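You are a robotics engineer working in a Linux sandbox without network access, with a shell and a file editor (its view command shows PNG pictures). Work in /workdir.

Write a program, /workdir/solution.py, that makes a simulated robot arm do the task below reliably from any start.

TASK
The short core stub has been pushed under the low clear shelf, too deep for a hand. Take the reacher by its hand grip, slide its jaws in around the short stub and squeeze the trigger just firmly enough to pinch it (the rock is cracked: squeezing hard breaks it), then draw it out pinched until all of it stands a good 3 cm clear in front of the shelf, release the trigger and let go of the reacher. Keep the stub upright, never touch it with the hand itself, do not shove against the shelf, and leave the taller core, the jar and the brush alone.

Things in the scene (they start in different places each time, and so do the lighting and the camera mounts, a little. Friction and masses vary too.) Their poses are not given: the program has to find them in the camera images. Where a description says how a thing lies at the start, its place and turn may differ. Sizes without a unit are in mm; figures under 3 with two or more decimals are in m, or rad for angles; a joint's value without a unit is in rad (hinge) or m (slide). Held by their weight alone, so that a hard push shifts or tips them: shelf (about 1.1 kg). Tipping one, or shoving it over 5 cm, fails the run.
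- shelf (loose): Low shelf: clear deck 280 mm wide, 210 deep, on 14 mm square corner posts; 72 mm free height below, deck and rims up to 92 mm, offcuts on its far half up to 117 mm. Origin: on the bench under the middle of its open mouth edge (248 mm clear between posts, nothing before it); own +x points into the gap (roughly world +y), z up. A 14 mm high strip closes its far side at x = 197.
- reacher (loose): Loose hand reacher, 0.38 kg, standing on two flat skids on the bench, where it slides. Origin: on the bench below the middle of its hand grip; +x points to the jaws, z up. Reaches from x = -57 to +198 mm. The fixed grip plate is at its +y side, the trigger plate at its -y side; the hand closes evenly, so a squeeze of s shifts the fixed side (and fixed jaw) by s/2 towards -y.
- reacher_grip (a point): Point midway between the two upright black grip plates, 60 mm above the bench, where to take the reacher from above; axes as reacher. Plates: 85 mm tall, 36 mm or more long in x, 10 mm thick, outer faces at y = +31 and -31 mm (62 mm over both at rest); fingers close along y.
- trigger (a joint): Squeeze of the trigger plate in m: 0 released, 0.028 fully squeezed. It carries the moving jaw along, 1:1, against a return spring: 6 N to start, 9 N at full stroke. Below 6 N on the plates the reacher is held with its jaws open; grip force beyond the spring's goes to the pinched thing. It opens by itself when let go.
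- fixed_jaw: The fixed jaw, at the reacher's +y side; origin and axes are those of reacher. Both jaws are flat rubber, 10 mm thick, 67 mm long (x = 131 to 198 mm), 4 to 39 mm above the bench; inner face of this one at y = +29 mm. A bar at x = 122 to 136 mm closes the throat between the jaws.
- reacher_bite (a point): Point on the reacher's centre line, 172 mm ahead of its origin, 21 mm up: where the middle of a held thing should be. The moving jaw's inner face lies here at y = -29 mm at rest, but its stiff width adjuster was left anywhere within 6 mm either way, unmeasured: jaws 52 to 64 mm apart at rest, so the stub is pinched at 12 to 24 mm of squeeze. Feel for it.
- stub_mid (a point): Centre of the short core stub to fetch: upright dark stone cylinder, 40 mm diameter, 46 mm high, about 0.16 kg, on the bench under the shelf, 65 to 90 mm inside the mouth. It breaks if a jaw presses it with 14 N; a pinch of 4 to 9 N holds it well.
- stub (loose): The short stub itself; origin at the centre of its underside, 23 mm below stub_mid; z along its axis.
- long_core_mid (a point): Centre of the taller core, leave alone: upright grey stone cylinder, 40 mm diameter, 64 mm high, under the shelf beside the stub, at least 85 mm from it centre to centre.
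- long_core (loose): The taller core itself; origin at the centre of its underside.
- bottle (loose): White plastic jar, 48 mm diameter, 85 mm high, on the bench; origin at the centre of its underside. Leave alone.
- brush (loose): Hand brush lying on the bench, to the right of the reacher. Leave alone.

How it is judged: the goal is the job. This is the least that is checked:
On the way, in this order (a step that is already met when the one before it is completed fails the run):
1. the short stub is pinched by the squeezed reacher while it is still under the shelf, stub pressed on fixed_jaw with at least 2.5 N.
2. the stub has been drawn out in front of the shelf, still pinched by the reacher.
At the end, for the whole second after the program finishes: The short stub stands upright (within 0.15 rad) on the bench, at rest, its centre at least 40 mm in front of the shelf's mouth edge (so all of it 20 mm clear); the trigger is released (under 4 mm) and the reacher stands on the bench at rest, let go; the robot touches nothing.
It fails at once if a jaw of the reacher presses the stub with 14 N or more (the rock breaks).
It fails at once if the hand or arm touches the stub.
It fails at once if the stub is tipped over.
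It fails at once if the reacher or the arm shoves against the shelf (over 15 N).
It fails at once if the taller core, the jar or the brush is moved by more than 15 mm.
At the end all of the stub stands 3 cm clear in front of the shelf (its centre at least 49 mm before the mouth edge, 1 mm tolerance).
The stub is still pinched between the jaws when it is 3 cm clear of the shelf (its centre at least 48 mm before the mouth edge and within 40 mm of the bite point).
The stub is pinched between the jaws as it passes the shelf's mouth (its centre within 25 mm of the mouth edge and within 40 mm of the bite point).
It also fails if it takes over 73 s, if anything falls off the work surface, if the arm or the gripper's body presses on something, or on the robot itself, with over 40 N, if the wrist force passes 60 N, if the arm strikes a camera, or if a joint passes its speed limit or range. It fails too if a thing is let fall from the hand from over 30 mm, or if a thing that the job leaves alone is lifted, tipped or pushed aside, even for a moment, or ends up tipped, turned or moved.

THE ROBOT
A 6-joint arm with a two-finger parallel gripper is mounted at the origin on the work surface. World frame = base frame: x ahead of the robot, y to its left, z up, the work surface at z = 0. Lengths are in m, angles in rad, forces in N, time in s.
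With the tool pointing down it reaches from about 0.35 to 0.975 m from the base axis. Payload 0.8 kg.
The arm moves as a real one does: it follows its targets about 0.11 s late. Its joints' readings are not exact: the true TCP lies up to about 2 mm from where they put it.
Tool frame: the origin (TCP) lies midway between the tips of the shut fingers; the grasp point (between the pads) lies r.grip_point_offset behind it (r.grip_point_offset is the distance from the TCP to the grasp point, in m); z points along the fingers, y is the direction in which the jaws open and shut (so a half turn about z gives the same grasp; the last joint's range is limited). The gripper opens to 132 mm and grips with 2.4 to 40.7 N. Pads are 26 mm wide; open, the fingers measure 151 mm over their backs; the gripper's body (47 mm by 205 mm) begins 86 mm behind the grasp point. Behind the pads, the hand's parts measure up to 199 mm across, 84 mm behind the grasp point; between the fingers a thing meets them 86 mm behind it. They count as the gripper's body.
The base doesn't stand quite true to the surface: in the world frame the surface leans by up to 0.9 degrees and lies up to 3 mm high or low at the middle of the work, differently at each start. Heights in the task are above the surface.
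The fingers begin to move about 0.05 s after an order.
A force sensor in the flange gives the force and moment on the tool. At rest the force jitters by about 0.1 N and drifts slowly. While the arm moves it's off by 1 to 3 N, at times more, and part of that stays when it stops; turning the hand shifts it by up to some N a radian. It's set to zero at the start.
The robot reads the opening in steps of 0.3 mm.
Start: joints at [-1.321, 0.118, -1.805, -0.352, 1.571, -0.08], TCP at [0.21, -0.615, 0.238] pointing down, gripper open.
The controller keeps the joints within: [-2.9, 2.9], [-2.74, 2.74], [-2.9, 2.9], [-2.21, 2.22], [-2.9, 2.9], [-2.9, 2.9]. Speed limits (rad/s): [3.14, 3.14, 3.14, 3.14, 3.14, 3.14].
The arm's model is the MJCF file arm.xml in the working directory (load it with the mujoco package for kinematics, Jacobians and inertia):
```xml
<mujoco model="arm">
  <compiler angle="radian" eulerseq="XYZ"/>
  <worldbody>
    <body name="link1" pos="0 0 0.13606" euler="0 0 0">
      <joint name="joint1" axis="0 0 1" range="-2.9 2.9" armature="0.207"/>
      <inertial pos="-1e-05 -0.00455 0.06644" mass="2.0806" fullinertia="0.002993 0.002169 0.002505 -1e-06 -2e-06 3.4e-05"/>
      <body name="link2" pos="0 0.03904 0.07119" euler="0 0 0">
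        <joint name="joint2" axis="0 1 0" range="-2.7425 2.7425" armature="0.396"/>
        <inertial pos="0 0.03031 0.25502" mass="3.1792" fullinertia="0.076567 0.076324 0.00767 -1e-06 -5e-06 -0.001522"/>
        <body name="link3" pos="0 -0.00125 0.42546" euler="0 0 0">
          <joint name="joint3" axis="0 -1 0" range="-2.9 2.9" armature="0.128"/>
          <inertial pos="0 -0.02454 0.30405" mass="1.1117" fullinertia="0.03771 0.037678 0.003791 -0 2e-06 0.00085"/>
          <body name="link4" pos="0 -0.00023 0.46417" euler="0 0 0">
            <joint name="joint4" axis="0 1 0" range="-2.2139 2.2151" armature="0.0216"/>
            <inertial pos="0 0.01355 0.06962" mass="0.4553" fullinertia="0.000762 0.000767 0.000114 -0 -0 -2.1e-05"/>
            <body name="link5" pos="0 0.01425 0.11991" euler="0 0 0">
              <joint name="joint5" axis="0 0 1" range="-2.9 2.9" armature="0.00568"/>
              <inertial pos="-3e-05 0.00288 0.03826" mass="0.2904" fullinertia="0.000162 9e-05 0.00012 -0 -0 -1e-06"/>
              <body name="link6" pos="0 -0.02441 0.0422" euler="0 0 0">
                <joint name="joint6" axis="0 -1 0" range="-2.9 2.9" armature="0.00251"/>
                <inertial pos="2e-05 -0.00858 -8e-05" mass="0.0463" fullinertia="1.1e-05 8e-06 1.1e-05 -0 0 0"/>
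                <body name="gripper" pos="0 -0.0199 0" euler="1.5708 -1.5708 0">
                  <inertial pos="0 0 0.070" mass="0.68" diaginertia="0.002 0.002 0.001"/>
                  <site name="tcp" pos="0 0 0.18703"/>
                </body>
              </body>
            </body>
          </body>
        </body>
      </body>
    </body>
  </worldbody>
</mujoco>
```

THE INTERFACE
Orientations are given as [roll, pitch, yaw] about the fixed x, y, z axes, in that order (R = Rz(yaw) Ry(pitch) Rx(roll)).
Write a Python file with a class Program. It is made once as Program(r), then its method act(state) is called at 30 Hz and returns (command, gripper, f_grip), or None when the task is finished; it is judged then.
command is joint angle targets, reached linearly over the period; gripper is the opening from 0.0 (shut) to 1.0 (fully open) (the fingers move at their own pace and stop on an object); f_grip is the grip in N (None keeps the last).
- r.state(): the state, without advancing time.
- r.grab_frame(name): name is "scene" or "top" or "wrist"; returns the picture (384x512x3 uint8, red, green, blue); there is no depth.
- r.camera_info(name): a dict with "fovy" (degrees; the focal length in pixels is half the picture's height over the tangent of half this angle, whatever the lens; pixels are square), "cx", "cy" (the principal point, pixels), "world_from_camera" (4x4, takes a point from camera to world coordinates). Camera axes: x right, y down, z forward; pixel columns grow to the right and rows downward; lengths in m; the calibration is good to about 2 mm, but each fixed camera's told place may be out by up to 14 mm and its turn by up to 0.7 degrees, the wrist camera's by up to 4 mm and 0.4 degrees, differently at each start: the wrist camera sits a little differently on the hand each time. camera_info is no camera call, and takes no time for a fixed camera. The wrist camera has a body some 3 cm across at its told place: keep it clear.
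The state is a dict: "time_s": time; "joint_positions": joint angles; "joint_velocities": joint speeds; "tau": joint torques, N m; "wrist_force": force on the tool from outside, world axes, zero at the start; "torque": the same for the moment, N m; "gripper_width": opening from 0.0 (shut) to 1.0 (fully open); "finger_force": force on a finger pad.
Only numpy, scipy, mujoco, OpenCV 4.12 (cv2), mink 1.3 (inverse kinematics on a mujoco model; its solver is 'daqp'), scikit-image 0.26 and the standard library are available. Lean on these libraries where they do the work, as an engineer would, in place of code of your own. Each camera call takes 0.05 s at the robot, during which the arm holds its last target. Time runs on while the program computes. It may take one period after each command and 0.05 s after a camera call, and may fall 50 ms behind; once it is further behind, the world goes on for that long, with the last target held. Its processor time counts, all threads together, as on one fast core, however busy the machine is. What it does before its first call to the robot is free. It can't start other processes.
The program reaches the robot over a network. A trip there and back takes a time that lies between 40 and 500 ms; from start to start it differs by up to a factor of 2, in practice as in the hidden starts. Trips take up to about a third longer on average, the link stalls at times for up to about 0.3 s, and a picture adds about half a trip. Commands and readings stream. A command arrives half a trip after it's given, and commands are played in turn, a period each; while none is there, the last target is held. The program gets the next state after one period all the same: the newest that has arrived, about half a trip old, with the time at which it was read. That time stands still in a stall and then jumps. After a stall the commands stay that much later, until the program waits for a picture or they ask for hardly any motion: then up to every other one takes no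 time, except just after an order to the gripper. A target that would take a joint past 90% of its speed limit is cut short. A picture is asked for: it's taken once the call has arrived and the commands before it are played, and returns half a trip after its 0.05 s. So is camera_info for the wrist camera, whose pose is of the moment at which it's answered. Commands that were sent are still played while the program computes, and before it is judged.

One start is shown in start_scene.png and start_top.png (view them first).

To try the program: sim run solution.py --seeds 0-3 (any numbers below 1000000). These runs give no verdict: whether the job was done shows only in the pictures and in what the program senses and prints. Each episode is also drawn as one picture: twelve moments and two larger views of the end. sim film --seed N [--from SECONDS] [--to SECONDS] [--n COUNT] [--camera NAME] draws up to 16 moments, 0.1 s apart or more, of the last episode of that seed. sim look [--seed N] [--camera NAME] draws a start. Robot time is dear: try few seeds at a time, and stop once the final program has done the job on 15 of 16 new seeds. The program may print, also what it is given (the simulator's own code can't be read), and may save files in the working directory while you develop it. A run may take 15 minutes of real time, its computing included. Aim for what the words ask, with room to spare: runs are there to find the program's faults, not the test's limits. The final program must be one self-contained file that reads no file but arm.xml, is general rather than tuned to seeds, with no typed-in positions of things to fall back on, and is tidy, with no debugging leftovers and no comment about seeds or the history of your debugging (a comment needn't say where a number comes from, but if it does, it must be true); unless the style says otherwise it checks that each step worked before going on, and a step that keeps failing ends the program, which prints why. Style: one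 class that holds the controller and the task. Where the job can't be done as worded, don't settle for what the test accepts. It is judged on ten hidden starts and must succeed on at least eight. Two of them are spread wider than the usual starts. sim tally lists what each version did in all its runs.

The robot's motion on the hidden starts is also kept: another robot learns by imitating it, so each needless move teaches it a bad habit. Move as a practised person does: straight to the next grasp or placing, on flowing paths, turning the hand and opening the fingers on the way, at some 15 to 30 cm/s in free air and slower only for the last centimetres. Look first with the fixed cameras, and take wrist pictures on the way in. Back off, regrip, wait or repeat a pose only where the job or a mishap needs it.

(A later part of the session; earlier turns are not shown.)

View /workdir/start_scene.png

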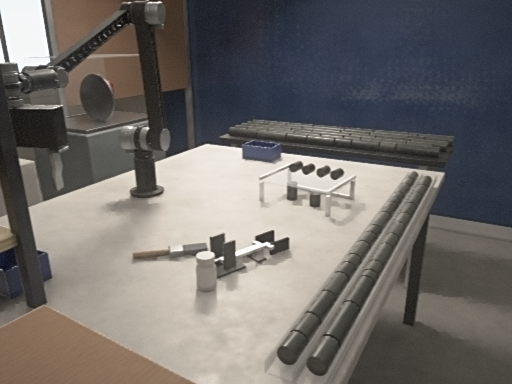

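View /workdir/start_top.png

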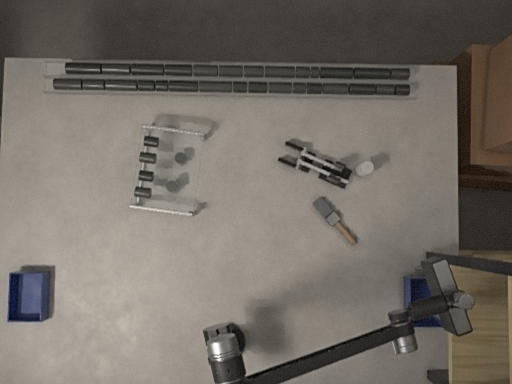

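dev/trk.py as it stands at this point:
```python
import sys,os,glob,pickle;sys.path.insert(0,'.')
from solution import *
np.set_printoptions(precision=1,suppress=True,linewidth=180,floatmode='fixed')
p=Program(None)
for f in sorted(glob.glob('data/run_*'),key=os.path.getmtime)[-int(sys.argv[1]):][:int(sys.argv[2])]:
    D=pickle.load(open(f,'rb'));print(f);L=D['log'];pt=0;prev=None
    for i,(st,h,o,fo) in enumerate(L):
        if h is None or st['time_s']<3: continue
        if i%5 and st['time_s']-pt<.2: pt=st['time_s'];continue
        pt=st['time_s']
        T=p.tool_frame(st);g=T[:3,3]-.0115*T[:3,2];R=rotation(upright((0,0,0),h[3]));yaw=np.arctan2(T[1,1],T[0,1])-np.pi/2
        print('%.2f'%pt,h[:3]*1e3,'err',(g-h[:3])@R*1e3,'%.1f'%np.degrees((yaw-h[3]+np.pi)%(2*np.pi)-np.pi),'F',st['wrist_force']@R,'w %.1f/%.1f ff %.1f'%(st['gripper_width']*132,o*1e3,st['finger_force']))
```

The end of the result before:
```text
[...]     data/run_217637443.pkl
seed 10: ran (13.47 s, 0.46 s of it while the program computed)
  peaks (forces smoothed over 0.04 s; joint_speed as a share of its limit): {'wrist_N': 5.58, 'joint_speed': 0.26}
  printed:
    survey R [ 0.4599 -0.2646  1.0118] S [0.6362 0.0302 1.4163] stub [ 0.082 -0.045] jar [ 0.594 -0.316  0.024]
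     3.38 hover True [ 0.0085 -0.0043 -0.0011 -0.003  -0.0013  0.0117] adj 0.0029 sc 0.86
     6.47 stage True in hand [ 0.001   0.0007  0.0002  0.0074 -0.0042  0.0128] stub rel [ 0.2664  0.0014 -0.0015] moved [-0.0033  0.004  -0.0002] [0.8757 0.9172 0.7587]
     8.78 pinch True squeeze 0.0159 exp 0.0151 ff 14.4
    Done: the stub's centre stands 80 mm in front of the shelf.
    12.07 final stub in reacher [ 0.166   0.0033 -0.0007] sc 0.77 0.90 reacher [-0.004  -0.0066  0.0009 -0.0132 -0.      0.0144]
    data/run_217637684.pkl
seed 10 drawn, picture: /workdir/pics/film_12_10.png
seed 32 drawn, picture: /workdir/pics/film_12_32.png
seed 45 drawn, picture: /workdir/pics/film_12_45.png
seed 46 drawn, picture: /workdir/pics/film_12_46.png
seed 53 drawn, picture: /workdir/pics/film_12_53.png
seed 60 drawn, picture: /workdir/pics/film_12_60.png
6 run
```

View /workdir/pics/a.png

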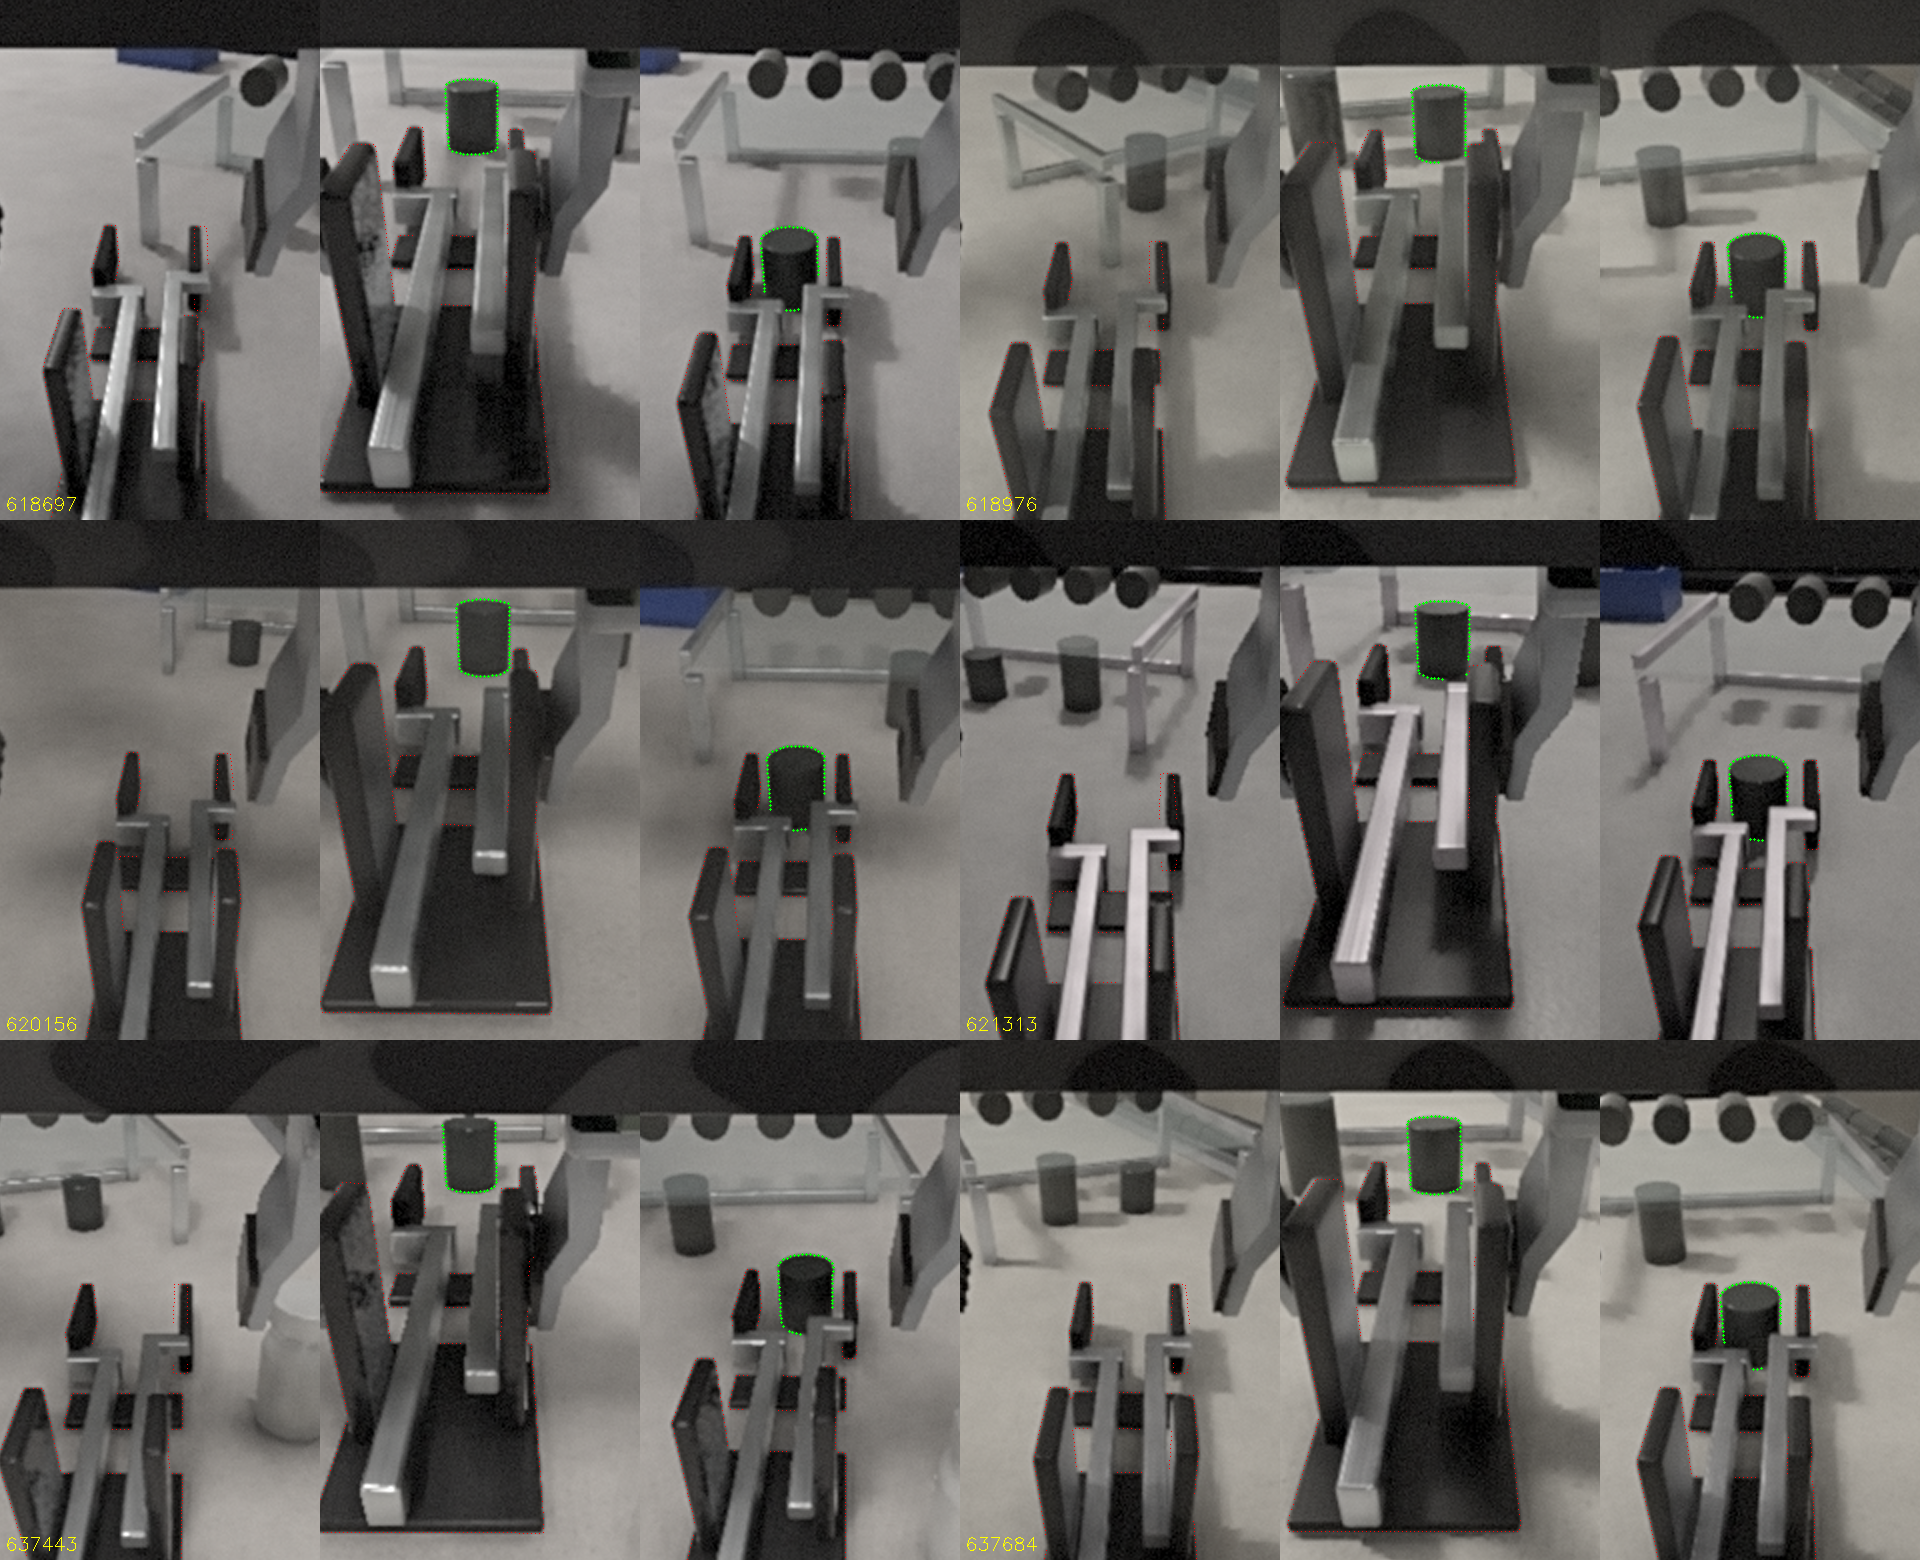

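```bash
cd /workdir; cp -p data/run_217637443.pkl /tmp/r60.pkl; touch data/run_217637443.pkl; python dev/trk.py 1 1; sim film --seed 60 --from 6 --to 12.5 --n 6 --camera top
```

```text
data/run_217637443.pkl
3.00 [ 621.2 -317.0  145.5] err [-10.8  32.0   8.0] 2.6 F [ 0.0  1.0 -2.5] w 82.1/82.0 ff 0.0
3.13 [ 623.0 -316.3  145.0] err [-1.7 14.0  3.2] 1.3 F [ 0.5 -0.0 -2.2] w 82.1/82.0 ff 0.0
3.42 [ 622.9 -316.3  144.8] err [0.6 0.8 0.4] 0.2 F [-0.1  1.3 -1.6] w 82.1/82.0 ff 0.0
3.52 [ 620.8 -316.1  142.3] err [ 1.0 -2.0  2.9] 0.1 F [-0.1  1.3 -1.8] w 82.1/82.0 ff 0.0
3.70 [ 610.3 -315.0  127.7] err [  1.1 -13.1  17.3] 0.1 F [ 0.2  1.3 -2.1] w 82.1/82.0 ff 0.0
3.87 [ 604.7 -314.4  102.1] err [ -1.4 -16.6  38.1] -0.0 F [ 0.2 -0.1  0.1] w 82.1/82.0 ff 0.0
4.03 [ 604.2 -314.3   76.5] err [-1.1 -3.7 38.9] -0.1 F [-0.2  0.9 -2.1] w 82.1/82.0 ff 0.0
4.20 [ 604.2 -314.3   62.6] err [-2.0 -0.7 26.7] -0.1 F [ 1.1  1.8 -2.2] w 82.1/82.0 ff 0.0
4.37 [ 604.2 -314.3   61.1] err [-1.3  0.3  6.7] -0.1 F [ 0.3  1.1 -2.1] w 82.1/58.0 ff 0.0
4.53 [ 604.2 -314.3   61.1] err [-1.3 -0.0  0.8] -0.1 F [-0.0  1.3 -2.1] w 81.8/58.0 ff 0.0
4.70 [ 604.2 -314.3   61.1] err [-1.4 -0.8  1.3] -0.2 F [-0.1  0.8 -1.0] w 61.8/58.0 ff 5.3
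4.87 [ 604.3 -312.8   61.1] err [-2.9 -0.8  1.3] -0.3 F [ 0.3  1.2 -1.7] w 61.8/58.0 ff 5.3
5.03 [ 605.7 -299.6   61.1] err [-16.1  -0.7   1.3] -1.8 F [ 0.2  0.9 -0.8] w 61.8/58.0 ff 5.3
5.20 [ 608.3 -273.8   61.1] err [-41.9   1.6   1.3] -4.7 F [-1.9  0.6  3.4] w 61.8/58.0 ff 5.3
5.37 [ 611.1 -245.9   61.1] err [-50.7   3.7   1.2] -5.5 F [-2.7  1.9  6.1] w 61.8/58.0 ff 5.3
5.53 [ 613.9 -217.9   61.1] err [-50.5   5.6   1.2] -5.4 F [-2.6  1.6  5.1] w 61.8/58.0 ff 5.3
5.70 [ 616.4 -192.7   61.1] err [-47.2   6.8   1.3] -5.0 F [-2.1  1.5  6.0] w 61.8/58.0 ff 5.3
5.87 [ 617.5 -180.7   61.1] err [-31.6   3.9   1.4] -3.4 F [-2.9  0.9  6.3] w 61.8/58.0 ff 5.3
6.03 [ 617.7 -179.6   61.1] err [-13.6  -0.4   1.4] -1.5 F [-2.0  0.8  5.5] w 61.8/58.0 ff 5.3
6.34 [ 617.8 -179.5   61.1] err [-7.9 -1.7  1.4] -0.8 F [-2.1  0.8  5.6] w 61.8/58.0 ff 5.3
6.47 [ 618.5 -176.3   61.1] err [-11.1  -0.6   1.4] -0.8 F [-2.4  0.9  5.7] w 61.8/58.0 ff 5.3
6.63 [ 616.9 -163.2   61.1] err [-24.1  -0.6   1.4] -0.8 F [-2.7  0.8  5.2] w 61.8/58.0 ff 5.3
6.81 [ 615.0 -148.3   61.1] err [-30.5  -1.1   1.4] -0.8 F [-2.8  0.9  5.9] w 61.8/58.0 ff 5.3
6.97 [ 613.1 -133.5   61.1] err [-30.2  -1.5   1.4] -0.7 F [-2.2  0.4  5.1] w 61.8/58.0 ff 5.3
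7.14 [ 611.2 -118.6   61.1] err [-30.2  -1.8   1.5] -0.7 F [-1.6  0.7  5.4] w 61.8/58.0 ff 5.3
7.31 [ 609.4 -103.7   61.1] err [-30.7  -1.9   1.5] -0.7 F [-2.7  1.7  5.9] w 61.8/58.0 ff 5.3
7.47 [607.8 -91.7  61.1] err [-27.7  -2.1   1.5] -0.7 F [-2.9  0.5  5.3] w 61.8/58.0 ff 5.3
7.64 [607.5 -88.9  61.1] err [-15.8  -2.3   1.5] -0.7 F [-1.2  1.1  5.1] w 61.8/58.0 ff 5.3
7.81 [607.5 -88.9  61.1] err [-8.0 -2.4  1.5] -0.7 F [-2.1  0.6  5.8] w 61.8/52.5 ff 5.7
7.97 [607.5 -88.9  61.1] err [-7.6 -1.8  1.5] -0.6 F [-2.1  2.9  7.4] w 60.6/47.1 ff 7.7
8.14 [607.5 -88.9  61.1] err [-6.4 -1.2  1.5] -0.4 F [-0.1  3.7  8.1] w 52.4/41.6 ff 9.4
8.31 [607.5 -88.9  61.1] err [-5.4 -1.2  1.5] -0.3 F [0.6 5.1 9.7] w 44.1/36.2 ff 10.7
8.47 [607.5 -88.9  61.1] err [-5.3 -1.1  1.5] -0.1 F [0.8 4.2 9.0] w 40.0/31.8 ff 13.9
8.64 [607.6 -89.4  61.1] err [-4.8 -1.1  1.5] -0.1 F [0.2 4.5 9.4] w 39.7/31.8 ff 15.1
8.81 [608.5 -97.2  61.1] err [ 3.1 -1.0  1.5] -0.1 F [0.4 4.7 9.4] w 39.7/31.8 ff 15.1
8.97 [ 610.9 -115.8   61.1] err [21.8 -1.0  1.5] -0.1 F [0.3 1.7 7.2] w 39.7/31.8 ff 15.1
9.14 [ 613.6 -137.3   61.1] err [43.3 -1.5  1.3] 0.0 F [2.9 4.0 7.2] w 39.7/31.8 ff 15.1
9.31 [ 616.3 -158.8   61.1] err [49.1 -3.6  1.3] -0.2 F [4.2 0.3 3.1] w 39.7/31.8 ff 15.1
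9.47 [ 619.0 -180.3   61.1] err [50.9 -4.3  1.2] -0.3 F [4.7 0.1 4.1] w 39.7/31.8 ff 15.1
9.64 [ 621.7 -201.8   61.1] err [49.8 -4.9  1.2] -0.4 F [3.6 0.2 3.4] w 39.7/31.8 ff 15.1
9.81 [ 624.3 -222.4   61.1] err [49.0 -5.5  1.2] -0.4 F [4.6 0.2 4.3] w 39.7/31.8 ff 15.1
9.97 [ 625.9 -234.6   61.1] err [39.7 -6.1  1.2] -0.5 F [4.4 0.8 4.3] w 39.7/31.8 ff 15.1
10.13 [ 626.1 -236.6   61.1] err [24.4 -6.2  1.2] -0.5 F [4.0 0.8 3.5] w 39.7/31.8 ff 15.1
10.21 [ 626.1 -236.6   61.1] err [19.7 -6.3  1.2] -0.6 F [4.1 0.9 4.4] w 39.7/39.1 ff 15.1
10.44 [ 626.1 -236.6   61.1] err [17.1 -6.3  1.1] -0.6 F [4.4 0.9 4.5] w 39.7/53.6 ff 15.1
10.47 [ 626.1 -236.6   61.1] err [17.1 -6.3  1.1] -0.6 F [4.4 0.8 4.4] w 39.7/57.3 ff 15.1
10.64 [ 626.1 -236.6   61.1] err [17.1 -6.4  1.2] -0.5 F [4.7 0.2 3.7] w 40.0/75.4 ff 11.5
10.81 [ 626.1 -236.6   61.1] err [12.8 -5.9  1.1] -0.2 F [ 2.5 -0.6  4.1] w 54.4/90.0 ff 5.4
10.97 [ 626.1 -236.6   61.2] err [ 2.4  5.8 -5.7] 1.2 F [ 1.5  0.5 -2.0] w 72.4/90.0 ff 0.0
11.14 [ 626.1 -236.6   69.3] err [ -5.5   8.2 -13.3] 0.6 F [ 0.6  0.7 -2.2] w 88.3/90.0 ff 0.0
11.31 [ 626.1 -236.6   95.6] err [ -9.0   9.5 -39.1] 0.3 F [ 0.7  1.0 -2.1] w 90.0/90.0 ff 0.0
11.47 [ 626.1 -236.6  125.0] err [ -6.0   7.3 -66.1] 0.1 F [ 0.9  0.2 -2.6] w 90.0/90.0 ff 0.0
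11.63 [ 626.1 -236.6  141.0] err [ -3.7   5.3 -60.9] -0.1 F [ 0.7  1.1 -3.4] w 90.0/90.0 ff 0.0
picture: /workdir/pics/part_0_60.png
```

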